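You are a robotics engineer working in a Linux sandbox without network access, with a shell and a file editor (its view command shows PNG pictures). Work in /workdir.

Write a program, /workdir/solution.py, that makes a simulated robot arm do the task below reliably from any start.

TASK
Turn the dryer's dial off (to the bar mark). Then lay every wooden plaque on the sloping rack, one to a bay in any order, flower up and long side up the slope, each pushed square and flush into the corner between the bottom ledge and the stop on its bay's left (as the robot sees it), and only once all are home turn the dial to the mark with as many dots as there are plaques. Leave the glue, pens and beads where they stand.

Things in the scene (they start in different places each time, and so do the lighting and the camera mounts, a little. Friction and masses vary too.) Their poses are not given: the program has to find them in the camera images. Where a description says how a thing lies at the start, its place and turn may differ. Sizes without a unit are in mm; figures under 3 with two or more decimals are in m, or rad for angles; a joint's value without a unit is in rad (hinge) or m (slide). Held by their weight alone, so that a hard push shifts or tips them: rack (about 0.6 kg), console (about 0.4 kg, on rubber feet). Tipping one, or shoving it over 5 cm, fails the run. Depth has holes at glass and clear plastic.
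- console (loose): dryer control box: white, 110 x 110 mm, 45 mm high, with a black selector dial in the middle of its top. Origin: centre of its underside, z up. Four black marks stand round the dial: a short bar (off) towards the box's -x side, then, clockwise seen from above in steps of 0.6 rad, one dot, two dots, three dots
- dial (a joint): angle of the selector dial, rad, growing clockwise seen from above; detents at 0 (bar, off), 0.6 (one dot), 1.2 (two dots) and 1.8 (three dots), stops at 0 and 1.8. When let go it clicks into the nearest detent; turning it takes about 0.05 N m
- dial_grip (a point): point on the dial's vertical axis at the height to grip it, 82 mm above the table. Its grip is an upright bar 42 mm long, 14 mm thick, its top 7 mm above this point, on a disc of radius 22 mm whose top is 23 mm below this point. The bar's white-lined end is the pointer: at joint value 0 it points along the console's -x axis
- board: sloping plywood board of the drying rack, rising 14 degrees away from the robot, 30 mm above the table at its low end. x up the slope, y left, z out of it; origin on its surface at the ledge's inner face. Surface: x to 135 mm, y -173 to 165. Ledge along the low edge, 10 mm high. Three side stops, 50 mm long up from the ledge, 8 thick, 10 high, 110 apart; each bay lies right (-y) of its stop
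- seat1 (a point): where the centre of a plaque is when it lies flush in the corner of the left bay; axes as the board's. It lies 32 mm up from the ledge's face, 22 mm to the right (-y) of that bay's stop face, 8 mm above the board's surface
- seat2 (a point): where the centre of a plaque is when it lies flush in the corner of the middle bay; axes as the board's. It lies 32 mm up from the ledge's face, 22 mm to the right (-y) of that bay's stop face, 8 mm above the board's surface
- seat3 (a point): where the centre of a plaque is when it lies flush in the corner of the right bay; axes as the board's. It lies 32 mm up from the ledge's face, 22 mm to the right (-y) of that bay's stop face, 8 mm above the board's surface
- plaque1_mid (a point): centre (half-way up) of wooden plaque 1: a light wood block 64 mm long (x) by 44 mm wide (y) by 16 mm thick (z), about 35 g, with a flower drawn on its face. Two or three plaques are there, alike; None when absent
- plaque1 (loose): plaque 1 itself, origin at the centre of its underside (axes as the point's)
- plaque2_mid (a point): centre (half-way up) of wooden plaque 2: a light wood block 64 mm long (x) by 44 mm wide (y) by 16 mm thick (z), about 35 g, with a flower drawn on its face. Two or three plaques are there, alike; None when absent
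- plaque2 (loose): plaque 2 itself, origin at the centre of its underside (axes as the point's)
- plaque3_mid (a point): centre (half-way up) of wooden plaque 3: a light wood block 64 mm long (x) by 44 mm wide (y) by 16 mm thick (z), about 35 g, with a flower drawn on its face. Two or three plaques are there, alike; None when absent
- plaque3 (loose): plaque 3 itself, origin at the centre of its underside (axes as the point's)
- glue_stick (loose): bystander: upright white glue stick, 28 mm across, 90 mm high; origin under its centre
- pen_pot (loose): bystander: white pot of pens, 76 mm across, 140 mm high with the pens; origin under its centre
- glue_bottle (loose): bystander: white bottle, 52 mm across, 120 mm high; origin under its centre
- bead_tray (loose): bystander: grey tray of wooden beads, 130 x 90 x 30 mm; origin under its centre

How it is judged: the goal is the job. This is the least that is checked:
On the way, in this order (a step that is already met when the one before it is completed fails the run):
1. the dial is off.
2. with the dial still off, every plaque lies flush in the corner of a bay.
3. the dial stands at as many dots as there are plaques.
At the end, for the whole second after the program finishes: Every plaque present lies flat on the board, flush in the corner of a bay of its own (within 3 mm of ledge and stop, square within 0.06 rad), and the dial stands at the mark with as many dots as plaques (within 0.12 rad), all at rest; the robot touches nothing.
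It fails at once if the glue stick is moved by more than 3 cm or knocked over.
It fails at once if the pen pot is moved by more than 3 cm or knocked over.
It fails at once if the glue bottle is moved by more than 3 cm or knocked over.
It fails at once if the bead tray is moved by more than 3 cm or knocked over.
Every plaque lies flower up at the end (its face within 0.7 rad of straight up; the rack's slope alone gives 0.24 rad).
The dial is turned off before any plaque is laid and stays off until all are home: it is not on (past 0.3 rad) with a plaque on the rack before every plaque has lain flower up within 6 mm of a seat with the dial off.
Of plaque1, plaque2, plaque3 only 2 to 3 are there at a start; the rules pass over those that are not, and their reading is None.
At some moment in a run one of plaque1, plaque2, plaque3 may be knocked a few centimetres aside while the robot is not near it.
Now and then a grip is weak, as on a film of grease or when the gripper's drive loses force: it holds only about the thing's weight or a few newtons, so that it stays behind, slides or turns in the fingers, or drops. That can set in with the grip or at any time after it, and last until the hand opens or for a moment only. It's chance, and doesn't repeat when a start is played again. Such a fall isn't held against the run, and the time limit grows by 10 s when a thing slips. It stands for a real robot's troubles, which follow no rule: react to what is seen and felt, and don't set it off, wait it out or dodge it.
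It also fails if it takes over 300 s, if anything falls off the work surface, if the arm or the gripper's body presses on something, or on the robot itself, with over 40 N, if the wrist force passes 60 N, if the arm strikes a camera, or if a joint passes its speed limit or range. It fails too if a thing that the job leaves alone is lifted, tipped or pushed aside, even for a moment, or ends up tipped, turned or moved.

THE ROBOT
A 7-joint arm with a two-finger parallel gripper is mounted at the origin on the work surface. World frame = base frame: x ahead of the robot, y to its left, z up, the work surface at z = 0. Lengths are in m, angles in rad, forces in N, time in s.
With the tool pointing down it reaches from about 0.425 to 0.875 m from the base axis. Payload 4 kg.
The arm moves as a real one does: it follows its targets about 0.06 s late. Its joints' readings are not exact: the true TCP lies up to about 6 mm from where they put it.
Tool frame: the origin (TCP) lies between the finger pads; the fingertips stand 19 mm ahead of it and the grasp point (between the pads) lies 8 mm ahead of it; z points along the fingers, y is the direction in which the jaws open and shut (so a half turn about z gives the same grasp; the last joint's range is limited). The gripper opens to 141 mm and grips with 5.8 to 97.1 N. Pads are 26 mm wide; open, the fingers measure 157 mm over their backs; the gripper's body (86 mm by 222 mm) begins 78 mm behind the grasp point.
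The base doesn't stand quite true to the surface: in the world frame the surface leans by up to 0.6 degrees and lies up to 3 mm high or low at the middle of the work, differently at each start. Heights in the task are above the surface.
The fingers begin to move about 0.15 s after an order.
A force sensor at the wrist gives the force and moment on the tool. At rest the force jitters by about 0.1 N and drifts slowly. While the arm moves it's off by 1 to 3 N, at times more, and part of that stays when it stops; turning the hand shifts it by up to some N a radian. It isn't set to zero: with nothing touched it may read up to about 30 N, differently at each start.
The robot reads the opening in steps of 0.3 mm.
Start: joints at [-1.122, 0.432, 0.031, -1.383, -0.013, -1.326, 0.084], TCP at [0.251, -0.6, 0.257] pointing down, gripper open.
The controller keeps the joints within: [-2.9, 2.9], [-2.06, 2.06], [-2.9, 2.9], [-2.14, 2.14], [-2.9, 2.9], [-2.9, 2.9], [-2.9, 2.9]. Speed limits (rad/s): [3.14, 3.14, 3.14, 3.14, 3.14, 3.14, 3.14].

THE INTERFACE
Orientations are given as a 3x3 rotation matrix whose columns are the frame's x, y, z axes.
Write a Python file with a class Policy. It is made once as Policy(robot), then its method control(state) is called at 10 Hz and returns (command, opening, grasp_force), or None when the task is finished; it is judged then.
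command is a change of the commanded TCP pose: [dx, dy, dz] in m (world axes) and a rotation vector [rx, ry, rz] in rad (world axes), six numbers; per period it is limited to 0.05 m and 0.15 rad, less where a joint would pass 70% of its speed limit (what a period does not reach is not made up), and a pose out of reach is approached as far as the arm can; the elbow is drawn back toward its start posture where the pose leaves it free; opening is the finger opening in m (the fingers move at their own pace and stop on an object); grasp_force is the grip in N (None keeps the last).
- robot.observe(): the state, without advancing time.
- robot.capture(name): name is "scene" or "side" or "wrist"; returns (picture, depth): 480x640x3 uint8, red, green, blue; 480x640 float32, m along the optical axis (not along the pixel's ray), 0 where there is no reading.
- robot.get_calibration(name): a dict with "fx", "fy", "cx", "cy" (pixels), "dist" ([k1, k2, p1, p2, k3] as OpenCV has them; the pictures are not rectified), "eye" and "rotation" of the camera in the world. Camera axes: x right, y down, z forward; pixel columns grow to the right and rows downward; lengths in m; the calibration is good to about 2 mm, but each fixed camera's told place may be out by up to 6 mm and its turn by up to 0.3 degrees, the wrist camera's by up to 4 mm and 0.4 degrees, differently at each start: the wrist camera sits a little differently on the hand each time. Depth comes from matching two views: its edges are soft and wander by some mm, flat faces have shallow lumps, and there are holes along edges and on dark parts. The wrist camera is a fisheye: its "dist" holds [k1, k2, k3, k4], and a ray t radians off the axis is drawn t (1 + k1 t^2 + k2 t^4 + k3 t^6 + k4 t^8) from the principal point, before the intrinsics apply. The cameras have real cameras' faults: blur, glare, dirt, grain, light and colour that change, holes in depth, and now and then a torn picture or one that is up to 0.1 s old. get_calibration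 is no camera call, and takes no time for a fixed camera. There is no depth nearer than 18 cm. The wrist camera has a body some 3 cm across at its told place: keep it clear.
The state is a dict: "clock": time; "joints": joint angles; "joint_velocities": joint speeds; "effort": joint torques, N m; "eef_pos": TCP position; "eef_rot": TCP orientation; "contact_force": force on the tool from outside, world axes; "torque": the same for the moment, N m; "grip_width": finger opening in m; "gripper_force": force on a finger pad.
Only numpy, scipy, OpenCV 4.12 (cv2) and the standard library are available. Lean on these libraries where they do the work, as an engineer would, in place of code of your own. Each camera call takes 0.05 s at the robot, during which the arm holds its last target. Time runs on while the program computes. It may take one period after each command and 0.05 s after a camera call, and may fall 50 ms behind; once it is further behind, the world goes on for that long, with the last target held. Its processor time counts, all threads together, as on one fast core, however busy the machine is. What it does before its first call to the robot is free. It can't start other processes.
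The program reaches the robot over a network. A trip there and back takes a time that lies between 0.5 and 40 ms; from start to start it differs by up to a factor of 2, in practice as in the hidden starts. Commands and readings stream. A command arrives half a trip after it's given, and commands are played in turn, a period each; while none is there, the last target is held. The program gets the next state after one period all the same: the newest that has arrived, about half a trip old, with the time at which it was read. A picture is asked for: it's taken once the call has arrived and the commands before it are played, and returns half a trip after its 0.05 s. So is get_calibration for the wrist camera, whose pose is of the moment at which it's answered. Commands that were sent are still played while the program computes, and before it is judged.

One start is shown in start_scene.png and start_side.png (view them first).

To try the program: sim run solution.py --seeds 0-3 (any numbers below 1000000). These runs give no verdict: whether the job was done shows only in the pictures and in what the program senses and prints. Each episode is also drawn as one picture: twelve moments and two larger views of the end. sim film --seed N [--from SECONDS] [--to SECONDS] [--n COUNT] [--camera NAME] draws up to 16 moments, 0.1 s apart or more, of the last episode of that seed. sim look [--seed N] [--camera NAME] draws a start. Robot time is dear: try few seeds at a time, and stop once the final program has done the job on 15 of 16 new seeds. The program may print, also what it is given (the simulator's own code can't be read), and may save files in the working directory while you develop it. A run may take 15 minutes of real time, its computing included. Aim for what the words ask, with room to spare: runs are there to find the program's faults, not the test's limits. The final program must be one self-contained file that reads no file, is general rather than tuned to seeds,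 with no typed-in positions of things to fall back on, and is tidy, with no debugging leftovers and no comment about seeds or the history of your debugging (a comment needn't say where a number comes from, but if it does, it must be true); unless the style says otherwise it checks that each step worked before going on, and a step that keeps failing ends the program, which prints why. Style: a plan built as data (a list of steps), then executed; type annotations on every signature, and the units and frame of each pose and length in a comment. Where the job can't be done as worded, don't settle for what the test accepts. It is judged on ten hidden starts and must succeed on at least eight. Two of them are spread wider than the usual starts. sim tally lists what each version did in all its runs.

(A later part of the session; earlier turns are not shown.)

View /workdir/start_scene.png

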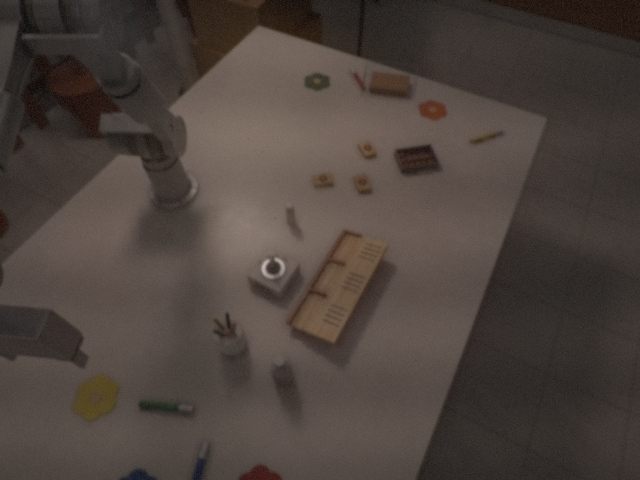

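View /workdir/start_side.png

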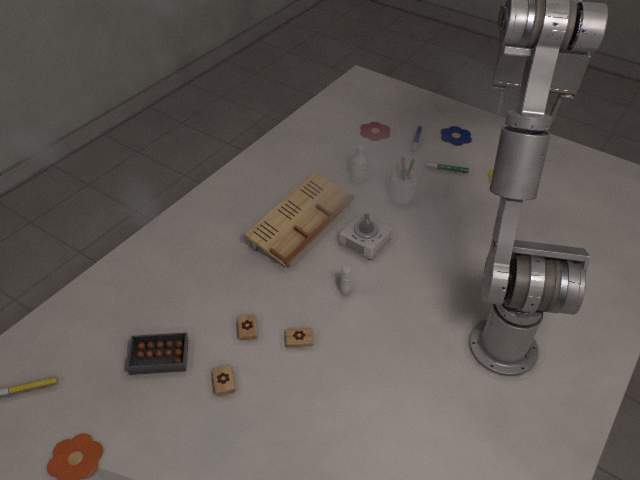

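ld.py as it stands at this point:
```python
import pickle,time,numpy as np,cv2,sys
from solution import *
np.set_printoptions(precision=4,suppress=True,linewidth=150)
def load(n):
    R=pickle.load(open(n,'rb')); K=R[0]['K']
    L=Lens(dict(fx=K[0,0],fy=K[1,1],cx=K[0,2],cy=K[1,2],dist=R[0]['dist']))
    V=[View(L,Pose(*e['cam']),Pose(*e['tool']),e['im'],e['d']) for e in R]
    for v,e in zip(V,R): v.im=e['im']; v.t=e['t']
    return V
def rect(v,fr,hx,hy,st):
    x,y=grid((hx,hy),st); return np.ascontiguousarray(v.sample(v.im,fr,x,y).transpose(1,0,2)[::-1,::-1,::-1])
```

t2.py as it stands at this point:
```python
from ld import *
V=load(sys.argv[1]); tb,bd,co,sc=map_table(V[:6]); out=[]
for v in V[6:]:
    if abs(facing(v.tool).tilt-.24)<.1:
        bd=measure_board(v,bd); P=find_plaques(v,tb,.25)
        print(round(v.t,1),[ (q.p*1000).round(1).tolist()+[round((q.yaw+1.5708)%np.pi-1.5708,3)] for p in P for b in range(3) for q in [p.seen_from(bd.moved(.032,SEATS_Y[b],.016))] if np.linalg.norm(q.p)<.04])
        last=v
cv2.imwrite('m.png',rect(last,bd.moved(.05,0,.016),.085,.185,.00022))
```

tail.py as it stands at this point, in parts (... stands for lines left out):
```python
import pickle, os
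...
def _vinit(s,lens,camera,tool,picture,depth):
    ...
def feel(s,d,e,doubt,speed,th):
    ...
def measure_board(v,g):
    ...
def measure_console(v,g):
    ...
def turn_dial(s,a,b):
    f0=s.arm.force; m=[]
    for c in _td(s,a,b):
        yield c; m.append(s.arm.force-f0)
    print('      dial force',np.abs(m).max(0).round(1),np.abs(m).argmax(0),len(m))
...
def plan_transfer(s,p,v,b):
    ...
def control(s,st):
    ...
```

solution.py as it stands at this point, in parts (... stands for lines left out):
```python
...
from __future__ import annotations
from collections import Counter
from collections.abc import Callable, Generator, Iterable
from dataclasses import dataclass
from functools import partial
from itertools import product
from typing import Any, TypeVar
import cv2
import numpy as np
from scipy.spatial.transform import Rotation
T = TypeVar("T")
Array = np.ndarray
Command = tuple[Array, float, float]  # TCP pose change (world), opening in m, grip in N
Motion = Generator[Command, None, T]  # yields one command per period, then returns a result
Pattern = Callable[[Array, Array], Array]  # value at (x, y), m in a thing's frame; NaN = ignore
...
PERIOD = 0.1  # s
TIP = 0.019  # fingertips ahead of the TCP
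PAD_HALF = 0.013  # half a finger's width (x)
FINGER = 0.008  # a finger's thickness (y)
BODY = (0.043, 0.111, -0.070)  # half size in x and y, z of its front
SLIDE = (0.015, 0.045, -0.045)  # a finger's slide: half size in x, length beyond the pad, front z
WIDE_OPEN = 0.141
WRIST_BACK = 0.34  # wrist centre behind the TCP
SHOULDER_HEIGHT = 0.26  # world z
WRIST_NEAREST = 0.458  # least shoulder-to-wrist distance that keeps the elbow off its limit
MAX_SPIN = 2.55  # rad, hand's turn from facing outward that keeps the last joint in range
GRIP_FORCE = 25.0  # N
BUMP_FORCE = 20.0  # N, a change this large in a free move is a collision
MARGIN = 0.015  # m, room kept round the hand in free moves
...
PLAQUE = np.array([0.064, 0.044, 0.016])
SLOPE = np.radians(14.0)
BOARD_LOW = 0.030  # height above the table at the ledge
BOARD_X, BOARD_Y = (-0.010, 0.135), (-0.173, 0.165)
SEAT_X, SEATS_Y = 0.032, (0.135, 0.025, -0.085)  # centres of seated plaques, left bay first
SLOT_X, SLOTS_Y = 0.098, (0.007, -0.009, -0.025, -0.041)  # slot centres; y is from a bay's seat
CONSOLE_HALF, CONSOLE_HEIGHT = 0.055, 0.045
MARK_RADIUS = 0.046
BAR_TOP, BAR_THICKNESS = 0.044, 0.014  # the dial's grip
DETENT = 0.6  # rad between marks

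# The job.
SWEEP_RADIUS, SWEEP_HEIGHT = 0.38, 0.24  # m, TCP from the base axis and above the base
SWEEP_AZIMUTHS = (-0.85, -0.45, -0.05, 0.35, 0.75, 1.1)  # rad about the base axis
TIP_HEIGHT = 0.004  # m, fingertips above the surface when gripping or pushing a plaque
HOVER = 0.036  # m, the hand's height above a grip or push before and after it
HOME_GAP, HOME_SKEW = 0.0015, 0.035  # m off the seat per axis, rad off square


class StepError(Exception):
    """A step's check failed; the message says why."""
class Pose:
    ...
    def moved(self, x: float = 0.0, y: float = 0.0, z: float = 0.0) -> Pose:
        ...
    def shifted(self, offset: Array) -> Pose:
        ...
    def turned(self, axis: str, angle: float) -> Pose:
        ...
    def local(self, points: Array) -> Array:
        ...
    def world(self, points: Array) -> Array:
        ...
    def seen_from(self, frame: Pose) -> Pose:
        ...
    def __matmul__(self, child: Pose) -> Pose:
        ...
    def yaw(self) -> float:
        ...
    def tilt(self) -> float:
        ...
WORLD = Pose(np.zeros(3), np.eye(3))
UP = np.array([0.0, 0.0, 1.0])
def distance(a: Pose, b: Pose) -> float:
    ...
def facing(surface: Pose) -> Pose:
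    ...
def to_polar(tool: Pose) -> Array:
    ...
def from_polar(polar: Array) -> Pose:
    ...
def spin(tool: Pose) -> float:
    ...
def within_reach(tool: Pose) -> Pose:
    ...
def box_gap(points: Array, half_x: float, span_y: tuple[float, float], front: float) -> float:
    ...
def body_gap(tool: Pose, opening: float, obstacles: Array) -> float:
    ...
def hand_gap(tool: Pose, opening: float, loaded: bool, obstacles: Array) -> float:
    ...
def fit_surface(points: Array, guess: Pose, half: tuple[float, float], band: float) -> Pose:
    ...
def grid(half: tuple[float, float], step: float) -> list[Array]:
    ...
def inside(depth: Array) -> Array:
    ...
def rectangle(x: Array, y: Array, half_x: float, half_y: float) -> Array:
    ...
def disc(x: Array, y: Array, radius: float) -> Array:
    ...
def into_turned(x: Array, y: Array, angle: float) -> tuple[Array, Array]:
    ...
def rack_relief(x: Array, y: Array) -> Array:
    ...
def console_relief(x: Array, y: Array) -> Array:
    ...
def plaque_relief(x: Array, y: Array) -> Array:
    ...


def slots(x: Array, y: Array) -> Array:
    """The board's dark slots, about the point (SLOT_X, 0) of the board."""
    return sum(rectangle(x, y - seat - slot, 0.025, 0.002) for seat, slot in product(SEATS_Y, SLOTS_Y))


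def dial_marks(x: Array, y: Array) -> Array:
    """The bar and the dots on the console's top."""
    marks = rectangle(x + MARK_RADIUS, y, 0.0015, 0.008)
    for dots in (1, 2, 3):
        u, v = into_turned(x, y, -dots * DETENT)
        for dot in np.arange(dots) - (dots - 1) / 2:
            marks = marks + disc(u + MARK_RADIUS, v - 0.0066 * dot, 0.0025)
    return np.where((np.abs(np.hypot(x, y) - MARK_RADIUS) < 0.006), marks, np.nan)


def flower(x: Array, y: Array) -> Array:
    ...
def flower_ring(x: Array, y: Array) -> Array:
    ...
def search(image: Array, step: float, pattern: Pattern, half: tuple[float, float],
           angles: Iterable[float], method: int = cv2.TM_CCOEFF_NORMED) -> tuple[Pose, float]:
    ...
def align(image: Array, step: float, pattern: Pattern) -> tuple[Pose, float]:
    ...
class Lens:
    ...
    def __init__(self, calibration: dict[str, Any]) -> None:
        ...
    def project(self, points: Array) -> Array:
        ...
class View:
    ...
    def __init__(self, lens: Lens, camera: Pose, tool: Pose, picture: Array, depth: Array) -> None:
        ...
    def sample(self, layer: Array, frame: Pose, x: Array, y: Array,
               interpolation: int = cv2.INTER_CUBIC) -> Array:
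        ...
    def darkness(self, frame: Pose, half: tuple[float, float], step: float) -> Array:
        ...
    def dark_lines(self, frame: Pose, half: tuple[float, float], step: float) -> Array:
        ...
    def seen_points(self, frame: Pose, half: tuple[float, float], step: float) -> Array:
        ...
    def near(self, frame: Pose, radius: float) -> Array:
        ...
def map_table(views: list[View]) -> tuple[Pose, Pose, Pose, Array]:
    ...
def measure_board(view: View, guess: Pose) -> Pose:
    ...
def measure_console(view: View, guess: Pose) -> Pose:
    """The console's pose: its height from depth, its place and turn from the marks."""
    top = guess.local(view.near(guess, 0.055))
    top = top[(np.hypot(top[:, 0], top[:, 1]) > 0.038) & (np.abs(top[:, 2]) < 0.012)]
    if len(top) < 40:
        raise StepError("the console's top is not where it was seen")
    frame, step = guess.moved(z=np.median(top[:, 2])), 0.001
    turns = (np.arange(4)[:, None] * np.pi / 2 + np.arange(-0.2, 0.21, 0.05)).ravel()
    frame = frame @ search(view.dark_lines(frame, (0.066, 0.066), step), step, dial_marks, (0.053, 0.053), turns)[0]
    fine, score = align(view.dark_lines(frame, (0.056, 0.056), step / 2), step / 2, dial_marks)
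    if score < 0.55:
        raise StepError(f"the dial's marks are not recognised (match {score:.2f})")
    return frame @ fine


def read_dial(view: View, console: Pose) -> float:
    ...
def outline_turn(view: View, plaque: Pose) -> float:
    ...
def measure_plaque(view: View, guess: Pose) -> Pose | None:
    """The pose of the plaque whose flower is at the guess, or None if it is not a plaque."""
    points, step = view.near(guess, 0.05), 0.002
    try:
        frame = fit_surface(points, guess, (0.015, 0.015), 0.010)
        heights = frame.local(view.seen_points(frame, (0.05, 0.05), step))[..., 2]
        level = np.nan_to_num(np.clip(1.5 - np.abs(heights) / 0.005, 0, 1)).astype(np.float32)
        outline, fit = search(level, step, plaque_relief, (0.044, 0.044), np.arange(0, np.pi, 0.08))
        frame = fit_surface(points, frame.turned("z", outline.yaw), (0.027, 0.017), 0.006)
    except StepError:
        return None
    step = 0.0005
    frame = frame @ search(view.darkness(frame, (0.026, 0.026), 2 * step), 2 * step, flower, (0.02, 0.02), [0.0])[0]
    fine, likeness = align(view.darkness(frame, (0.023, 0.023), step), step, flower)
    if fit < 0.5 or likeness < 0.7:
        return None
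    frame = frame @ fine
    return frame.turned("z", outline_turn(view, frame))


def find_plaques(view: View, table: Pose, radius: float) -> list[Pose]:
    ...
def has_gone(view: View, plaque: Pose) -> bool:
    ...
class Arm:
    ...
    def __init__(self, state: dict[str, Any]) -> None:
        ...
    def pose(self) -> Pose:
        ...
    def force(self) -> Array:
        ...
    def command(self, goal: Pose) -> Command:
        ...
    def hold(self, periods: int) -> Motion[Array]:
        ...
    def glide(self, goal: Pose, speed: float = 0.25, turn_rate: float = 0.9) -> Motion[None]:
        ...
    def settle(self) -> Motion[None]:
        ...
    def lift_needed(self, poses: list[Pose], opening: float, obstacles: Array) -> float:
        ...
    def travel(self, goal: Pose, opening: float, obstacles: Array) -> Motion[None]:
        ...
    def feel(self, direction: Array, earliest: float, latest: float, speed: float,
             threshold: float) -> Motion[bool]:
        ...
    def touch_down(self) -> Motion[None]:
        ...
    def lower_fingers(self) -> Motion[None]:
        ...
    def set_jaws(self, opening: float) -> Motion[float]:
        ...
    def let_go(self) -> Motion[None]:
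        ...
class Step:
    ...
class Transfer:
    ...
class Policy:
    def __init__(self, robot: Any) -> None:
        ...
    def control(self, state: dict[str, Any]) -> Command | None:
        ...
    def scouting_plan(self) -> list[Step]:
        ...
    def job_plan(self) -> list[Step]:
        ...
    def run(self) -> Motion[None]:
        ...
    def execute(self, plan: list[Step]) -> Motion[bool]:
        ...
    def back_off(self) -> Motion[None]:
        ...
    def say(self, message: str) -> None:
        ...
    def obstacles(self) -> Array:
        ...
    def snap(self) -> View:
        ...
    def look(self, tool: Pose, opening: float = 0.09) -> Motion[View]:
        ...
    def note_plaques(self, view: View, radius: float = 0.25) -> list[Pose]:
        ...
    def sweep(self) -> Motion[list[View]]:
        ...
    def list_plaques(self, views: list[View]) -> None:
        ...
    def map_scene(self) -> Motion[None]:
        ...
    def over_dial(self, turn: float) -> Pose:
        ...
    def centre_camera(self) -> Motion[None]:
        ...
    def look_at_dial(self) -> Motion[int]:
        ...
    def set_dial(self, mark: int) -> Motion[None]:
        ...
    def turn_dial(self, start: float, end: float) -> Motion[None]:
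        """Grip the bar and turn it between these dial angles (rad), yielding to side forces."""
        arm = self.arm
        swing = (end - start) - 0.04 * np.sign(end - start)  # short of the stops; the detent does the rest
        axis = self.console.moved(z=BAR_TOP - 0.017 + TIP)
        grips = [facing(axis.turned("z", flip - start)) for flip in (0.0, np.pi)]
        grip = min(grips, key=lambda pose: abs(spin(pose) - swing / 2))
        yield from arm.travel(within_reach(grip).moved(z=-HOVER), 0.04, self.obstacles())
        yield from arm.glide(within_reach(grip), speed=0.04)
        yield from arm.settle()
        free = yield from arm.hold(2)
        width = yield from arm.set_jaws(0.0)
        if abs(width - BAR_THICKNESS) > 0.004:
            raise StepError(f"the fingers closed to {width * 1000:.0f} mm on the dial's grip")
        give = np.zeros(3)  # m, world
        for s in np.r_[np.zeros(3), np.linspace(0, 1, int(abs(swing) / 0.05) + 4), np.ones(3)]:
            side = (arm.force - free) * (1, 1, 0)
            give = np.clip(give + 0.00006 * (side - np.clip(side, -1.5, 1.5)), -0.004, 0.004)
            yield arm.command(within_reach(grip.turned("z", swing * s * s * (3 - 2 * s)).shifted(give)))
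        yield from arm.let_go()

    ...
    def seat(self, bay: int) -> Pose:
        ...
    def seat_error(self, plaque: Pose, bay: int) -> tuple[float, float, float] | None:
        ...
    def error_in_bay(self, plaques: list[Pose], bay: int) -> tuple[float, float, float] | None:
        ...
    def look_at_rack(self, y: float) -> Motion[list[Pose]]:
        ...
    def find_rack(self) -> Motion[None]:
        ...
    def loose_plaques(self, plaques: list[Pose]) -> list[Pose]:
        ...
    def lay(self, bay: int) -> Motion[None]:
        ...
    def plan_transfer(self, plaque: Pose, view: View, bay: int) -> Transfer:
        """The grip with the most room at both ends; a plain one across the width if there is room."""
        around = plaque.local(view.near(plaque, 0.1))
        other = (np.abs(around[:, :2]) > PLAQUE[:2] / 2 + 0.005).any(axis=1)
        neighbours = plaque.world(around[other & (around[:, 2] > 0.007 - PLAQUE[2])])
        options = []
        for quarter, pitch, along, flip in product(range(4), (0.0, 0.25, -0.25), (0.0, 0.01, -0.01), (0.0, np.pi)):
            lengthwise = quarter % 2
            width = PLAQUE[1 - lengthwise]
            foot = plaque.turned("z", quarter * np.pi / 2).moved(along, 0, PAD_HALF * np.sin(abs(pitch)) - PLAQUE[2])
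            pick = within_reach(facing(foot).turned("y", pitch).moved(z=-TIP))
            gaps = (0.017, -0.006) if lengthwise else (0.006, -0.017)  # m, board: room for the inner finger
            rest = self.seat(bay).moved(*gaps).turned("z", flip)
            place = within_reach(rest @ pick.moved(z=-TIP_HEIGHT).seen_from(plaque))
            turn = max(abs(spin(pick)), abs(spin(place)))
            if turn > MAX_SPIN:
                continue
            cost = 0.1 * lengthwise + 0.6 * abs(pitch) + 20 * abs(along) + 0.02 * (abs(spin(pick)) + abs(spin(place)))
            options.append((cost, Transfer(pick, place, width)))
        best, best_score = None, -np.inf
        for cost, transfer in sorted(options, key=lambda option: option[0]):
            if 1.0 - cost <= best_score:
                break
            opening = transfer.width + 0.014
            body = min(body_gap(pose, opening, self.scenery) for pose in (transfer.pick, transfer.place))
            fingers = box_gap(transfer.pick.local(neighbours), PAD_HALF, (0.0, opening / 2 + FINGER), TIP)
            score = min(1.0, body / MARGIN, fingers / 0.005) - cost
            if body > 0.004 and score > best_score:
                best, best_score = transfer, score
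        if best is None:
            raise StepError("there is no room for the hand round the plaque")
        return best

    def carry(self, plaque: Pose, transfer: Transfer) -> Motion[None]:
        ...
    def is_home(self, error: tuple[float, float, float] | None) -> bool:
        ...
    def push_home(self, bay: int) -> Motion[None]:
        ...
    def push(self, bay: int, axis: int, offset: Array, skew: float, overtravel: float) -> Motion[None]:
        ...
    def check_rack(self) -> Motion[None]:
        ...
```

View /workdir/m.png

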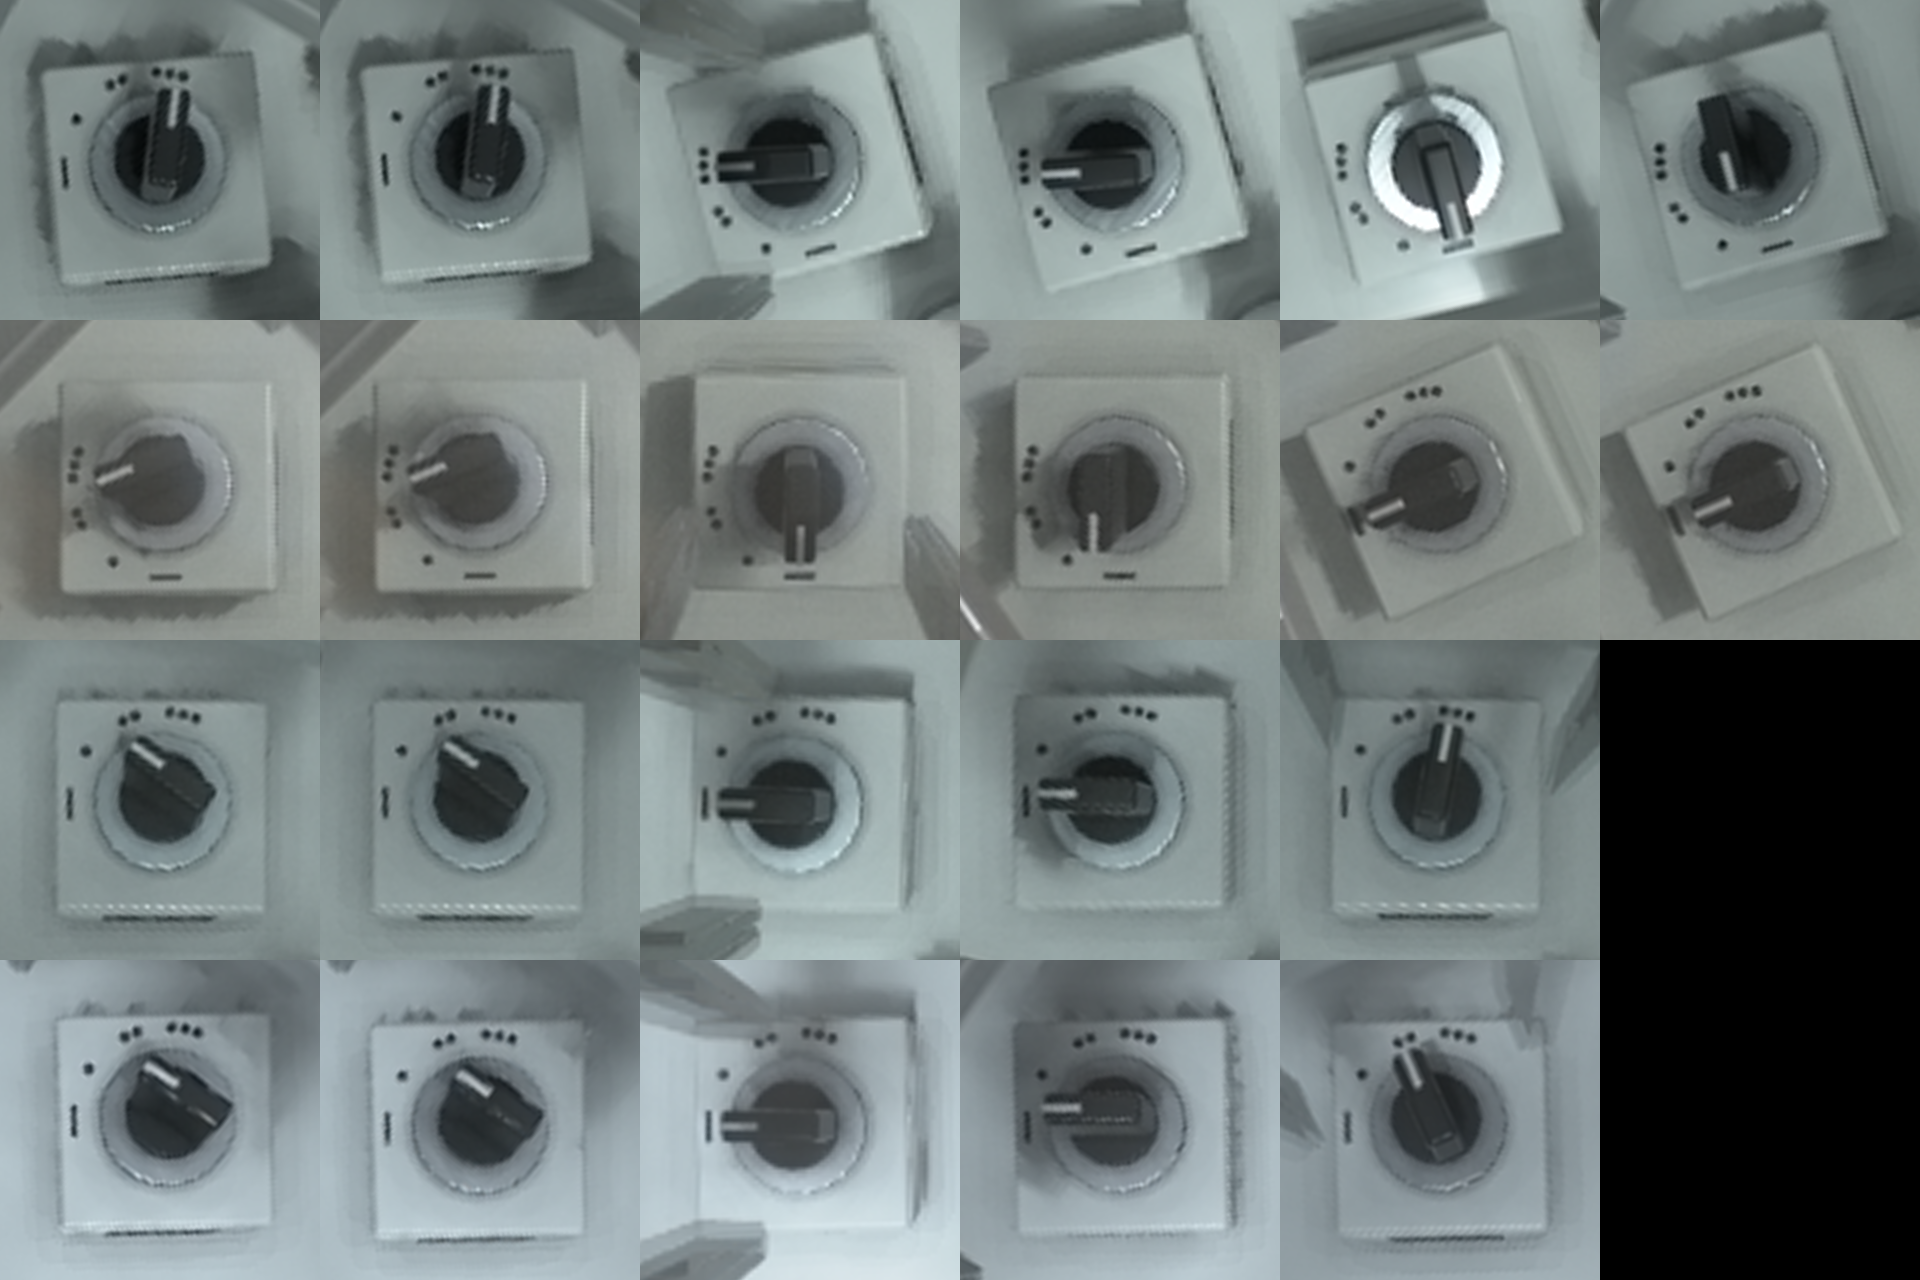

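```bash
cd /workdir; python3 - <<'E'
s=open('solution.py').read()
def rep(a,b):
    global s
    assert s.count(a)==1,a
    s=s.replace(a,b)
rep('''    turns = (np.arange(4)[:, None] * np.pi / 2 + np.arange(-0.2, 0.21, 0.05)).ravel()
    frame = frame @ search(view.dark_lines(frame, (0.066, 0.066), step), step, dial_marks, (0.053, 0.053), turns)[0]
''','''    frame = frame @ search(view.dark_lines(frame, (0.066, 0.066), step), step, dial_marks, (0.053, 0.053),
                           np.arange(0, 2 * np.pi, 0.07))[0]
''')
rep('''        """Grip the bar and turn it between these dial angles (rad), yielding to side forces."""''',
'''        """Grip the bar and turn it between these dial angles (rad).

        The hand yields to side forces and presses down, or the console would turn on its feet.
        """''')
rep('''        for s in np.r_[np.zeros(3), np.linspace(0, 1, int(abs(swing) / 0.05) + 4), np.ones(3)]:
            side = (arm.force - free) * (1, 1, 0)
            give = np.clip(give + 0.00006 * (side - np.clip(side, -1.5, 1.5)), -0.004, 0.004)
''','''        for s in np.r_[np.zeros(8), np.linspace(0, 1, int(abs(swing) / 0.05) + 4), np.ones(3)]:
            excess = arm.force - free - DIAL_PRESS * UP
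            give = np.clip(give + 0.00006 * (excess - np.clip(excess, -1.5, 1.5)), -0.007, 0.007)
''')
rep("TIP_HEIGHT = 0.004","DIAL_PRESS = 12.0  # N, down on the dial while it is turned\nTIP_HEIGHT = 0.004")
rep("(0.017, -0.006) if lengthwise else (0.006, -0.017)","(0.017, -0.008) if lengthwise else (0.008, -0.017)")
rep('''            place = within_reach(rest @ pick.moved(z=-TIP_HEIGHT).seen_from(plaque))
''','''            held = pick.moved(z=-TIP_HEIGHT).seen_from(plaque)
            roll = np.arcsin(held.R[2, 1])  # rad; the closing jaws level the plaque by this much
            place = within_reach(rest @ held.turned("x", roll))
''')
rep('''            cost = 0.1 * lengthwise + 0.6 * abs(pitch) + 20 * abs(along) + 0.02 * (abs(spin(pick)) + abs(spin(place)))
''','''            cost = (0.1 * lengthwise + 0.6 * abs(pitch) + 2 * abs(roll) + 20 * abs(along)
                    + 0.02 * (abs(spin(pick)) + abs(spin(place))))
''')
open('solution.py','w').write(s)
s=open('tail.py').read()
rep("np.abs(m).max(0).round(1),np.abs(m).argmax(0),len(m))","np.abs(m).max(0).round(1),np.array(m)[-62:-8:2,2].round().astype(int))")
open('tail.py','w').write(s)
E
python3 -c "
from solution import *
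h=facing(WORLD).turned('x',0.1); r=np.arcsin(h.R[2,1]); print(h.turned('x',r).R.round(3))"
cat > t4.py <<'E'
from ld import *
import solution as S
_al=S.align; _se=S.search; log=[]
def al(i,s,p):
    r=_al(i,s,p); log.append((p.__name__,round(r[1],2))); return r
def se(i,s,p,*a):
    r=_se(i,s,p,*a)
    if p is plaque_relief: log.append(('fit',round(r[1],2)))
    return r
S.align=al;S.search=se
for n in sys.argv[1:]:
    V=load(n); tb,bd,co,sc=map_table(V[:6]); print(n)
    for v in V[:6]:
        log.clear(); P=find_plaques(v,tb,.36); print('  ',len(P),[x[1] for x in log])
    log.clear()
    for v in V[6:]:
        try:
            if np.linalg.norm((v.tool.p-co.p)[:2])<.03: co=measure_console(v,co)
            else:
                if facing(v.tool).tilt>.2: bd=measure_board(v,bd)
                find_plaques(v,tb,.25)
        except StepError as e: print(e)
    for k in ('dial_marks','slots','flower','fit'): print('  ',k,sorted(x[1] for x in log if x[0]==k)[:14])
E
python3 t4.py d/r_*.pkl
cat solution.py tail.py > dev.py; sim run dev.py --seeds 12,28,29,21 > log2.txt; grep -v feel log2.txt
```

```text
[[ 1.  0.  0.]
 [ 0. -1. -0.]
 [ 0. -0. -1.]]
d/r_91040.pkl
   0 [0.57, 0.48]
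   1 [0.45, 0.51, 0.85, 0.94]
   2 [0.95, 0.95, 0.95, 0.96]
   2 [0.95, 0.96, 0.96, 0.96]
   2 [0.94, 0.94, 0.93, 0.94]
   1 [0.94, 0.92]
   dial_marks [0.97, 0.97, 0.98, 0.98, 0.98, 0.98]
   slots [0.87, 0.88, 0.89, 0.89, 0.9, 0.9, 0.91]
   flower [0.44, 0.46, 0.46, 0.48, 0.9, 0.9, 0.91, 0.92, 0.93, 0.93, 0.94, 0.95, 0.95, 0.95]
   fit [0.47, 0.49, 0.53, 0.58, 0.92, 0.93, 0.93, 0.94, 0.95, 0.95, 0.95, 0.95, 0.97, 0.97]
d/r_91364.pkl
   0 [0.33, 0.56, 0.55, 0.54, 0.28, 0.0]
   1 [0.91, 0.94]
   2 [0.93, 0.95, 0.93, 0.94]
   3 [0.95, 0.96, 0.95, 0.96, 0.96, 0.95]
   3 [0.94, 0.94, 0.95, 0.95, 0.95, 0.96]
   1 [0.92, 0.91]
   dial_marks [0.94, 0.97, 0.97, 0.97, 0.97, 0.97, 0.97, 0.98, 0.98, 0.98]
   slots [0.94, 0.95, 0.97, 0.97, 0.97, 0.97, 0.97, 0.98, 0.99]
   flower [0.53, 0.54, 0.89, 0.9, 0.93, 0.95, 0.96, 0.96, 0.96, 0.96, 0.96, 0.97, 0.97, 0.97]
   fit [0.59, 0.7, 0.71, 0.94, 0.95, 0.95, 0.95, 0.95, 0.95, 0.95, 0.96, 0.96, 0.96, 0.96]
d/r_91382.pkl
   0 [0.53, 0.53, 0.42, 0.56]
   1 [0.42, 0.55, 0.39, 0.49, 0.45, 0.44, 0.94, 0.91]
   3 [0.46, 0.42, 0.08, 0.32, 0.95, 0.96, 0.96, 0.95, 0.93, 0.95]
   3 [0.94, 0.96, 0.96, 0.97, 0.94, 0.96]
   3 [0.94, 0.96, 0.95, 0.95, 0.95, 0.96]
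   2 [0.93, 0.94, 0.95, 0.95]
   dial_marks [0.97, 0.97, 0.98, 0.98, 0.98, 0.98]
   slots [0.92, 0.93, 0.97, 0.97, 0.97, 0.97, 0.97, 0.98, 0.98]
   flower [0.0, 0.29, 0.38, 0.4, 0.41, 0.42, 0.45, 0.46, 0.46, 0.47, 0.5, 0.5, 0.5, 0.5]
   fit [0.07, 0.1, 0.1, 0.12, 0.19, 0.22, 0.23, 0.23, 0.23, 0.45, 0.45, 0.45, 0.47, 0.51]
d/r_91743.pkl
   0 []
   0 [0.49, 0.66, 0.2, 0.45, 0.48, 0.51]
   3 [0.94, 0.96, 0.93, 0.96, 0.95, 0.95]
   3 [0.95, 0.97, 0.94, 0.96, 0.95, 0.97]
   3 [0.95, 0.97, 0.95, 0.96, 0.96, 0.97]
   2 [0.91, 0.95, 0.92, 0.96]
   dial_marks [0.97, 0.97, 0.97, 0.97, 0.98, 0.98]
   slots [0.88, 0.9, 0.9, 0.91, 0.91, 0.91, 0.92, 0.98, 0.98]
   flower [0.51, 0.53, 0.56, 0.59, 0.64, 0.91, 0.92, 0.96, 0.96, 0.96, 0.96, 0.97, 0.97, 0.97]
   fit [0.39, 0.41, 0.41, 0.42, 0.47, 0.89, 0.95, 0.95, 0.95, 0.95, 0.95, 0.95, 0.95, 0.95]
d/r_92472.pkl
   0 [0.54, 0.54]
   1 [0.53, 0.46, 0.94, 0.94]
   2 [0.96, 0.96, 0.52, 0.57, 0.94, 0.95]
   2 [0.93, 0.92, 0.95, 0.96]
   2 [0.93, 0.92, 0.93, 0.93]
   0 []
   dial_marks [0.9, 0.95, 0.96, 0.96, 0.97, 0.97, 0.97, 0.97, 0.97, 0.98]
   slots [0.9, 0.91, 0.91, 0.92, 0.92, 0.92]
   flower [0.97, 0.97, 0.97, 0.97, 0.98, 0.98, 0.98, 0.98, 0.98, 0.98, 0.98, 0.98]
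   fit [0.88, 0.9, 0.9, 0.9, 0.94, 0.95, 0.96, 0.96, 0.96, 0.96, 0.96, 0.97]
seed 12: ran (169.97 s, 5.65 s of it while the program computed)
  peaks (forces smoothed over 0.04 s; joint_speed as a share of its limit): {'wrist_N': 20.97, 'joint_speed': 0.41}
  printed:
      12.8 s  3 plaques found
          console [ 0.3997 -0.2717  0.0485] 0.0122 r 0.483 mount [0. 0. 0.]
          console [ 0.3995 -0.2742  0.0483] 0.0108 r 0.485 mount [0. 0. 0.]
          console [ 0.3997 -0.2726  0.0483] 0.0129 r 0.484 mount [-0.0011  0.0006  0.    ]
      24.7 s  dial at mark 3 (1.78 rad)
          dial force [ 2.1  2.  11.4] [-2  0  7 10 10 10 11 10 11 11 10 11 10 11 11 11 11 11 11 11 11 10 10 10  9  5 11]
          console [ 0.3992 -0.2725  0.0479] 0.0083 r 0.483 mount [-0.0011  0.0006  0.    ]
      35.1 s  dial at mark 0 (0.00 rad)
          board [ 0.5253 -0.0638  0.0322] -0.0781
          transfer [0.5697 0.1592 0.0175] w 0.044 tilt 0.01 0.25 body [0.019, 0.054]
          board [ 0.525  -0.0641  0.0319] -0.0832
      57.6 s  bay 1: 6.6 mm off the ledge, 17.5 mm off the stop, -0.008 rad off square
          board [ 0.5249 -0.0628  0.0316] -0.0813
      76.2 s  bay 1: 0.1 mm off the ledge, 0.6 mm off the stop, 0.000 rad off square
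          transfer [0.6273 0.3119 0.0165] w 0.044 tilt 0.01 0.25 body [0.033, 0.052]
          board [ 0.5265 -0.0635  0.0324] -0.0803
      93.2 s  bay 2: 3.7 mm off the ledge, 15.4 mm off the stop, 0.000 rad off square
          board [ 0.5276 -0.0605  0.0324] -0.0868
     112.3 s  bay 2: -0.1 mm off the ledge, 0.5 mm off the stop, -0.001 rad off square
          transfer [0.5364 0.3733 0.016 ] w 0.044 tilt 0.0 0.25 body [0.032, 0.038]
          board [ 0.5282 -0.0612  0.0329] -0.0856
     131.2 s  bay 3: 7.4 mm off the ledge, 16.8 mm off the stop, -0.008 rad off square
          board [ 0.5287 -0.0597  0.0331] -0.0882
     149.2 s  bay 3: 0.0 mm off the ledge, 0.2 mm off the stop, -0.011 rad off square
          board [ 0.528  -0.0591  0.0325] -0.0871
          console [ 0.3991 -0.2724  0.0485] 0.0099 r 0.483 mount [-0.0011  0.0006  0.    ]
     154.0 s  dial at mark 0 (0.00 rad)
          dial force [ 1.1  1.4 21.3] [-1  2  8 10 10 10 11 16 16 14 14 14 14 14 13 14 14 14 13 13 14 14 14 13 15 19 13]
          console [ 0.3986 -0.2719  0.0479] 0.0139 r 0.483 mount [-0.0011  0.0006  0.    ]
     164.7 s  dial at mark 3 (1.78 rad)
          board [ 0.5277 -0.0591  0.0323] -0.0882
     168.2 s  job done
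    d/r_91342.pkl
seed 28: ran (127.63 s, 4.42 s of it while the program computed)
  peaks (forces smoothed over 0.04 s; joint_speed as a share of its limit): {'wrist_N': 25.69, 'joint_speed': 0.42}
  printed:
      12.2 s  2 plaques found
          console [ 0.4629 -0.0824  0.044 ] 0.6063 r 0.47 mount [0. 0. 0.]
          console [ 0.4648 -0.0874  0.0443] 0.604 r 0.473 mount [0. 0. 0.]
          console [ 0.4639 -0.0847  0.0442] 0.6044 r 0.472 mount [-0.0023  0.0014  0.    ]
      24.1 s  dial at mark 2 (1.20 rad)
          dial force [ 5.1  1.9 26. ] [ 0  0  0  0  0  0  0  0  9 10 10 10 13 26 16 14 14 14 13 13 13 12 13 12 13 11  9]
          console [ 0.4637 -0.0848  0.0439] 0.6017 r 0.471 mount [-0.0023  0.0014  0.    ]
      34.1 s  dial at mark 0 (0.00 rad)
          board [ 0.6285 -0.0437  0.0292] -0.1137
          transfer [0.5279 0.0788 0.0145] w 0.064 tilt 0.01 0.25 body [0.016, 0.054]
          board [ 0.6282 -0.0434  0.0292] -0.1172
      58.3 s  bay 1: 16.8 mm off the ledge, 7.2 mm off the stop, 0.009 rad off square
          board [ 0.6277 -0.044   0.0288] -0.1153
      75.1 s  bay 1: -0.2 mm off the ledge, -0.3 mm off the stop, 0.011 rad off square
          transfer [0.576  0.2059 0.0154] w 0.044 tilt 0.02 0.25 body [0.046, 0.055]
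          board [ 0.6285 -0.0435  0.0291] -0.1161
      89.7 s  bay 2: 7.2 mm off the ledge, 18.0 mm off the stop, 0.001 rad off square
          board [ 0.6284 -0.043   0.0292] -0.1158
     106.5 s  bay 2: -0.1 mm off the ledge, 0.1 mm off the stop, 0.013 rad off square
          board [ 0.628  -0.0436  0.0291] -0.1162
          console [ 0.4638 -0.0847  0.0441] 0.6029 r 0.471 mount [-0.0023  0.0014  0.    ]
     110.6 s  dial at mark 0 (0.02 rad)
          dial force [ 3.4  1.3 13.8] [ 0  0  0  0  0  0 -2  2  7  9 10 10 10 12 12 13 13 14 12 12 12 13 12 12 12 12 12]
          console [ 0.4638 -0.0847  0.0442] 0.6045 r 0.472 mount [-0.0023  0.0014  0.    ]
     121.8 s  dial at mark 2 (1.20 rad)
          board [ 0.6279 -0.0432  0.0291] -0.1159
     125.9 s  job done
    d/r_92472.pkl
seed 29: ran (142.57 s, 5.21 s of it while the program computed)
  peaks (forces smoothed over 0.04 s; joint_speed as a share of its limit): {'wrist_N': 24.33, 'joint_speed': 0.43}
  printed:
      18.6 s  2 plaques found
          console [ 0.3278 -0.2937  0.0499] -0.6606 r 0.44 mount [0. 0. 0.]
          console [ 0.3304 -0.2907  0.0499] -0.6645 r 0.44 mount [0. 0. 0.]
          console [ 0.3292 -0.2922  0.05  ] -0.6623 r 0.44 mount [ 0.002 -0.     0.   ]
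      30.0 s  dial at mark 1 (0.60 rad)
          dial force [ 3.6  6.2 25. ] [ 0 -1  0  0  1  0  0  0  0  0  0  0  0  0 10 11 11 11 11 25 16 13 13 12 12 12 13]
          console [ 0.3287 -0.2921  0.0495] -0.6629 r 0.44 mount [ 0.002 -0.     0.   ]
      39.4 s  dial at mark 0 (0.02 rad)
          board [ 0.6233 -0.0462  0.0318] -0.0489
          transfer [0.6201 0.2462 0.0143] w 0.044 tilt 0.01 0.25 body [0.077, 0.053]
          board [ 0.6231 -0.046   0.0306] -0.0576
      63.5 s  bay 1: 10.9 mm off the ledge, 17.1 mm off the stop, 0.017 rad off square
          board [ 0.623  -0.0443  0.0307] -0.0541
      81.6 s  bay 1: -0.2 mm off the ledge, 0.7 mm off the stop, 0.007 rad off square
          transfer [0.4237 0.3385 0.0135] w 0.044 tilt 0.01 0.25 body [0.067, 0.052]
          board [ 0.6241 -0.0446  0.0313] -0.0551
     101.4 s  bay 2: 6.5 mm off the ledge, 17.2 mm off the stop, -0.016 rad off square
          board [ 0.6243 -0.0441  0.0316] -0.0529
     120.2 s  bay 2: -0.1 mm off the ledge, 0.4 mm off the stop, 0.021 rad off square
          board [ 0.6237 -0.0436  0.031 ] -0.0532
          console [ 0.3287 -0.2919  0.0497] -0.6581 r 0.44 mount [ 0.002 -0.     0.   ]
     125.4 s  dial at mark 0 (0.02 rad)
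          dial force [ 2.3  2.9 16.5] [ 0  0 -1  0  0  0  1  1 10 11 11 11 13 16 15 14 14 14 14 13 14 13 13 14 13 14 13]
          console [ 0.3296 -0.2922  0.05  ] -0.6577 r 0.441 mount [ 0.002 -0.     0.   ]
     136.2 s  dial at mark 2 (1.18 rad)
          board [ 0.6236 -0.0439  0.0308] -0.0533
     140.7 s  job done
    d/r_92439.pkl
seed 21: ran (221.58 s, 7.47 s of it while the program computed)
  peaks (forces smoothed over 0.04 s; joint_speed as a share of its limit): {'wrist_N': 21.52, 'joint_speed': 0.41}
  printed:
      15.0 s  3 plaques found
          console [ 0.5066 -0.1947  0.0473] -0.5257 r 0.543 mount [0. 0. 0.]
          console [ 0.5041 -0.1958  0.0467] -0.5251 r 0.541 mount [0. 0. 0.]
          console [ 0.5055 -0.1951  0.0467] -0.5245 r 0.542 mount [-0.001  -0.0009  0.    ]
      26.9 s  dial at mark 3 (1.82 rad)
          dial force [ 2.6  1.8 11.4] [ 0  1  7  9 10 10 10 11 11 11 10 10 11 10 11 11 10 11 11 11 11 10 11 10  7  6  7]
          console [ 0.5053 -0.1949  0.0465] -0.5259 r 0.542 mount [-0.001  -0.0009  0.    ]
      38.7 s  dial at mark 0 (0.04 rad)
          board [ 0.6605 -0.0799  0.0293] -0.096
          transfer [0.6672 0.2501 0.0134] w 0.044 tilt 0.01 0.24 body [0.045, 0.056]
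          board [ 0.6602 -0.0764  0.0293] -0.1043
      63.3 s  bay 1: 10.2 mm off the ledge, 16.6 mm off the stop, 0.009 rad off square
          board [ 0.6601 -0.0749  0.0292] -0.1068
      84.5 s  bay 1: -0.3 mm off the ledge, -0.2 mm off the stop, 0.002 rad off square
          transfer [0.415  0.1173 0.0171] w 0.044 tilt 0.26 0.01 body [0.028, 0.052]
          board [ 0.661  -0.0746  0.0292] -0.1063
     106.1 s  bay 2: 6.6 mm off the ledge, 17.8 mm off the stop, 0.007 rad off square
          board [ 0.6612 -0.0729  0.0291] -0.1078
     126.5 s  bay 2: -0.3 mm off the ledge, 0.3 mm off the stop, 0.001 rad off square
          transfer [0.5196 0.4453 0.0139] w 0.044 tilt 0.01 0.24 body [0.057, 0.054]
          board [ 0.662  -0.0728  0.0292] -0.1058
     146.5 s  bay 3: 7.7 mm off the ledge, 17.5 mm off the stop, 0.002 rad off square
          board [ 0.6631 -0.0685  0.0295] -0.1122
     165.6 s  bay 3: -0.2 mm off the ledge, 0.7 mm off the stop, 0.008 rad off square
          board [ 0.6619 -0.0685  0.0291] -0.1125
     168.9 s  'check all are home' failed: the plaque in bay 1 is not home
          board [ 0.6619 -0.0683  0.0291] -0.1116
          board [ 0.6611 -0.0691  0.0292] -0.1119
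     173.7 s  bay 1: 9.0 mm off the ledge, 4.9 mm off the stop, 0.001 rad off square
          board [ 0.6612 -0.068   0.0291] -0.1156
     192.2 s  bay 1: -0.3 mm off the ledge, -0.4 mm off the stop, 0.001 rad off square
          board [ 0.6621 -0.0675  0.0292] -0.1136
     194.0 s  bay 2: -0.2 mm off the ledge, 0.2 mm off the stop, -0.003 rad off square
          board [ 0.6628 -0.0674  0.0292] -0.1135
     195.9 s  bay 3: -0.2 mm off the ledge, 0.7 mm off the stop, 0.010 rad off square
          board [ 0.6621 -0.0669  0.0291] -0.1134
          console [ 0.5054 -0.1951  0.0466] -0.5243 r 0.542 mount [-0.001  -0.0009  0.    ]
     203.0 s  dial at mark 0 (0.06 rad)
          dial force [ 3.5  1.7 21.9] [ 1  2  7 10 11 11 10  8  4  9 10 11 12 12 11 12 12 12 12 12 12 12 12 16 19 14 12]
          console [ 0.5054 -0.1949  0.0464] -0.5209 r 0.542 mount [-0.001  -0.0009  0.    ]
     214.3 s  dial at mark 3 (1.82 rad)
          board [ 0.662  -0.0677  0.0291] -0.1146
     219.8 s  job done
    d/r_92569.pkl
seed 12 drawn, picture: /workdir/pics/film_11_12.png
seed 21 drawn, picture: /workdir/pics/film_11_21.png
seed 28 drawn, picture: /workdir/pics/film_11_28.png
seed 29 drawn, picture: /workdir/pics/film_11_29.png
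4 run
```

```bash
cd /workdir; python3 t2.py d/r_92569.pkl; sed -n '/^seed 21: /,$p' log2.txt | grep -E "feel" | sed -n 13,24p
python3 - <<'E'
s=open('solution.py').read()
def rep(a,b):
    global s
    assert s.count(a)==1,a
    s=s.replace(a,b)
rep("fit < 0.5 or likeness < 0.7","fit < 0.6 or likeness < 0.76")
rep("if score < 0.55:","if score < 0.7:")
open('solution.py','w').write(s)
E
cat > inj.py <<'E'

_c2=Policy.control
_I=dict(n=0,left=0,cool=0)
def control2(s,st):
    c=_c2(s,st)
    if c is None: return c
    if _I['left']>0:
        _I['left']-=1; return c[0],_I['w'],c[2]
    if s.arm.load is None: _I['cool']=0
    elif not _I['cool'] and _I['n']<3:
        y=s.board.local(s.arm.pose.p)[1]
        if y<[0.235,0.15,0.085][_I['n']]:
            print('      DROP',st['clock'],s.board.local(s.arm.pose.p)); _I.update(n=_I['n']+1,left=3,cool=1,w=s.arm.load+.008)
    return c
Policy.control=control2
E
cat solution.py tail.py inj.py > dev.py; sim run dev.py --seeds 13,17,23 > log3.txt; grep -v -E "feel|board \[|console \[" log3.txt
```

```text
42.8 []
63.3 [[10.2, -16.6, 0.1, 0.009]]
84.5 [[-0.3, 0.2, 0.1, 0.002]]
106.1 [[6.6, -17.8, 0.1, 0.007], [9.1, -5.0, 0.2, 0.007]]
126.5 [[-0.3, -0.3, 0.0, 0.001], [8.9, -4.8, 0.1, -0.003]]
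146.5 [[7.7, -17.5, 0.1, 0.002], [-0.2, -0.3, 0.1, 0.008], [8.9, -5.0, 0.2, 0.009]]
165.6 [[-0.2, -0.7, 0.1, 0.008], [-0.3, -0.2, -0.0, 0.003], [8.9, -5.0, 0.1, 0.01]]
168.9 [[-0.1, -0.8, 0.1, 0.017], [-0.2, -0.3, 0.0, 0.001], [8.9, -4.9, 0.1, 0.002]]
171.8 [[-0.2, -0.7, 0.2, 0.016], [-0.3, -0.2, 0.0, 0.007], [9.0, -4.9, 0.1, -0.004]]
173.7 [[-0.2, -0.3, -0.0, 0.008], [9.0, -4.9, 0.0, 0.001]]
192.2 [[-0.1, -0.4, 0.0, 0.006], [-0.3, 0.4, 0.0, 0.001]]
194.0 [[-0.1, -0.7, 0.2, 0.016], [-0.2, -0.2, 0.0, -0.003], [-0.2, 0.5, 0.1, 0.005]]
195.9 [[-0.2, -0.7, 0.1, 0.01], [-0.2, -0.2, 0.0, 0.002], [-0.1, 0.3, 0.1, 0.002]]
199.5 [[-0.1, -0.8, 0.2, 0.018], [-0.3, -0.3, -0.0, 0.001], [-0.3, 0.3, 0.1, 0.014]]
219.8 [[-0.2, -0.7, 0.2, 0.014], [-0.3, -0.3, 0.0, -0.001], [-0.2, 0.5, 0.1, 0.003]]
          feel t=134.8 d=[-0. -0. -1.] True err=-0.5mm peak=7.1 noise=0.7 spin=-0.79
          feel t=143.7 d=[ 0.2 -0.  -1. ] True err=1.1mm peak=7.2 noise=0.9 spin=0.15
          feel t=151.2 d=[ 0.2 -0.  -1. ] True err=-0.6mm peak=8.2 noise=1.0 spin=0.20
          feel t=154.2 d=[ 0.1  1.  -0. ] False err=1.2mm peak=1.7 noise=1.7 spin=0.17
          feel t=159.8 d=[ 0.2 -0.  -1. ] True err=-0.6mm peak=5.4 noise=0.9 spin=0.12
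          feel t=162.7 d=[-1.   0.1 -0.2] True err=-0.6mm peak=1.6 noise=1.0 spin=0.12
          feel t=178.6 d=[ 0.2 -0.  -1. ] True err=0.8mm peak=7.1 noise=0.9 spin=-0.18
          feel t=181.3 d=[-1.   0.1 -0.2] False err=0.0mm peak=1.0 noise=0.7 spin=-0.19
          feel t=186.4 d=[ 0.2 -0.  -1. ] True err=0.4mm peak=6.3 noise=0.9 spin=-0.15
          feel t=188.9 d=[ 0.1  1.  -0. ] False err=0.2mm peak=1.3 noise=0.7 spin=-0.17
seed 13: ran (172.73 s, 6.14 s of it while the program computed)
  peaks (forces smoothed over 0.04 s; joint_speed as a share of its limit): {'wrist_N': 21.4, 'joint_speed': 0.4}
  printed:
      12.1 s  2 plaques found
      24.4 s  dial at mark 3 (1.78 rad)
          dial force [ 2.   2.3 11.2] [ 1  2  9 10 11 11 11 10 11 11 11 10 10 10 11 10 11 11 11 11 11 11 10 11 11 10  7]
      34.8 s  dial at mark 0 (0.02 rad)
          transfer [0.5375 0.2767 0.0158] w 0.044 tilt 0.01 0.24 body [0.059, 0.055]
          DROP 47.8583 [0.0132 0.2165 0.0664]
      52.4 s  'push home in bay 1' failed: no plaque lies flat near the bay's corner
          transfer [0.6321 0.0232 0.0554] w 0.064 tilt 0.06 0.24 body [0.046, 0.054]
          DROP 63.2667 [0.0273 0.1243 0.0296]
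      64.1 s  'lay a plaque in bay 1' failed: the plaque slipped out of the fingers
          transfer [0.6301 0.0233 0.0555] w 0.064 tilt 0.05 0.24 body [0.046, 0.054]
      86.3 s  bay 1: 13.4 mm off the ledge, 8.6 mm off the stop, 0.007 rad off square
     106.1 s  bay 1: -0.3 mm off the ledge, -0.5 mm off the stop, 0.004 rad off square
          transfer [0.4201 0.3178 0.0168] w 0.044 tilt 0.01 0.24 body [0.08, 0.054]
          DROP 116.6583 [0.0288 0.0576 0.0631]
     117.6 s  'lay a plaque in bay 2' failed: the plaque slipped out of the fingers
          transfer [ 0.6372 -0.1046  0.0529] w 0.044 tilt 0.24 0.24 body [0.05, 0.054]
     134.4 s  bay 2: 7.2 mm off the ledge, 18.2 mm off the stop, -0.014 rad off square
     154.0 s  bay 2: -0.4 mm off the ledge, -0.1 mm off the stop, -0.001 rad off square
     158.6 s  dial at mark 0 (0.02 rad)
          dial force [ 2.1  3.  22.5] [ 0  0  0  0  0  0  0  1 11 11 11 11 13 17 16 16 14 14 14 14 14 14 14 14 14 19 20]
     167.5 s  dial at mark 2 (1.20 rad)
     171.0 s  job done
    d/r_91683.pkl
seed 17: ran (180.95 s, 6.71 s of it while the program computed)
  peaks (forces smoothed over 0.04 s; joint_speed as a share of its limit): {'wrist_N': 24.16, 'joint_speed': 0.39}
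  printed:
      12.1 s  2 plaques found
      24.6 s  dial at mark 2 (1.20 rad)
          dial force [ 4.3  2.5 22.8] [ 0  0  0  0  0  0  0  1 10 11 11 11 15 22 13 13 13 13 13 13 13 13 13 13 13 13 13]
      34.4 s  dial at mark 0 (0.02 rad)
          transfer [0.5475 0.2164 0.0187] w 0.044 tilt 0.01 0.25 body [0.053, 0.055]
          DROP 46.9083 [-0.0302  0.2333  0.0766]
      53.6 s  'push home in bay 1' failed: no plaque lies flat near the bay's corner
          transfer [0.379  0.3136 0.0199] w 0.044 tilt 0.01 0.25 body [0.123, 0.055]
          DROP 66.35 [0.0229 0.1431 0.0644]
      67.2 s  'lay a plaque in bay 1' failed: the plaque slipped out of the fingers
      72.0 s  bay 1: -0.7 mm off the ledge, 18.5 mm off the stop, 0.014 rad off square
      92.0 s  bay 1: -0.6 mm off the ledge, -0.2 mm off the stop, 0.005 rad off square
          transfer [0.5294 0.0675 0.0176] w 0.044 tilt 0.01 0.25 body [0.042, 0.055]
          DROP 118.9583 [-0.0207  0.0837  0.0738]
     120.1 s  'lay a plaque in bay 2' failed: the plaque slipped out of the fingers
          transfer [ 0.6647 -0.0774  0.0574] w 0.064 tilt 0.07 0.25 body [0.048, 0.056]
     142.2 s  bay 2: 14.2 mm off the ledge, 8.3 mm off the stop, 0.006 rad off square
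     161.0 s  bay 2: -0.6 mm off the ledge, 0.2 mm off the stop, 0.006 rad off square
     166.1 s  dial at mark 0 (0.02 rad)
          dial force [ 1.3  1.4 15.4] [ 0  0  0  0  0  0  0  1 10 11 11 11 12 15 14 15 15 13 14 14 13 15 13 14 13 13 13]
     176.2 s  dial at mark 2 (1.22 rad)
     179.1 s  job done
    d/r_92199.pkl
seed 23: stopped at 256.56 s: the program stopped with an error, or used up its computing time (256.56 s, 9.42 s of it while the program computed)
  peaks (forces smoothed over 0.04 s; joint_speed as a share of its limit): {'wrist_N': 23.64, 'joint_speed': 0.39}
  printed:
    Traceback (most recent call last):
      File "/workdir/dev.py", line 1021, in control2
        c=_c2(s,st)
      File "/workdir/dev.py", line 1014, in control
        n='d/r_%d.pkl'%int(abs(s.lens.K.sum()*100+s.board.p.sum()*1e4)); pickle.dump(_rec,open(n,'wb')); print(n)
                                                                         ~~~~~~~~~~~^^^^^^^^^^^^^^^^^^^
    OSError: [Errno 27] File too large
      18.5 s  3 plaques found
      30.4 s  dial at mark 2 (1.20 rad)
          dial force [ 2.   5.  22.6] [ 0  0  0  0  0  0  1  1 10 11 11 11 15 21 14 14 13 13 14 14 13 13 13 13 13 13 13]
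      40.3 s  dial at mark 0 (0.02 rad)
          transfer [0.6022 0.1863 0.0186] w 0.044 tilt 0.01 0.24 body [0.018, 0.056]
          DROP 56.1417 [0.0721 0.2322 0.0526]
      56.9 s  'lay a plaque in bay 1' failed: the plaque slipped out of the fingers
      59.9 s  'lay a plaque in bay 1' failed: the plaque is not where it was expected
          transfer [0.4577 0.0976 0.019 ] w 0.044 tilt 0.25 0.01 body [0.013, 0.052]
          DROP 69.0667 [-0.0701  0.1466  0.0094]
      69.9 s  'lay a plaque in bay 1' failed: the plaque slipped out of the fingers
          transfer [0.4628 0.0999 0.0184] w 0.044 tilt 0.25 0.01 body [0.017, 0.052]
      88.1 s  bay 1: 10.2 mm off the ledge, 17.6 mm off the stop, -0.011 rad off square
     108.0 s  bay 1: -0.2 mm off the ledge, -0.0 mm off the stop, -0.005 rad off square
          transfer [0.4043 0.4258 0.0169] w 0.044 tilt 0.01 0.24 body [0.059, 0.056]
          DROP 119.6 [0.0416 0.0844 0.0642]
     125.1 s  bay 2: -0.3 mm off the ledge, 4.4 mm off the stop, 0.004 rad off square
     144.5 s  bay 2: -0.3 mm off the ledge, -0.0 mm off the stop, 0.000 rad off square
     161.6 s  'lay a plaque in bay 3' failed: the plaque is not where it was expected
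     176.0 s  'lay a plaque in bay 3' failed: a plaque is missing or does not lie flower up
     193.2 s  'lay a plaque in bay 3' failed: a plaque is missing or does not lie flower up
     206.4 s  'lay a plaque in bay 3' failed: a plaque is missing or does not lie flower up
     221.8 s  'lay a plaque in bay 3' failed: a plaque is missing or does not lie flower up
     237.6 s  'lay a plaque in bay 3' failed: a plaque is missing or does not lie flower up
     254.9 s  'lay a plaque in bay 3' failed: the plaque is not where it was expected
     256.6 s  giving up: 'lay a plaque in bay 3' failed 7 times
seed 13 drawn, picture: /workdir/pics/film_14_13.png
seed 17 drawn, picture: /workdir/pics/film_14_17.png
seed 23 drawn, picture: /workdir/pics/film_14_23.png
3 run
```

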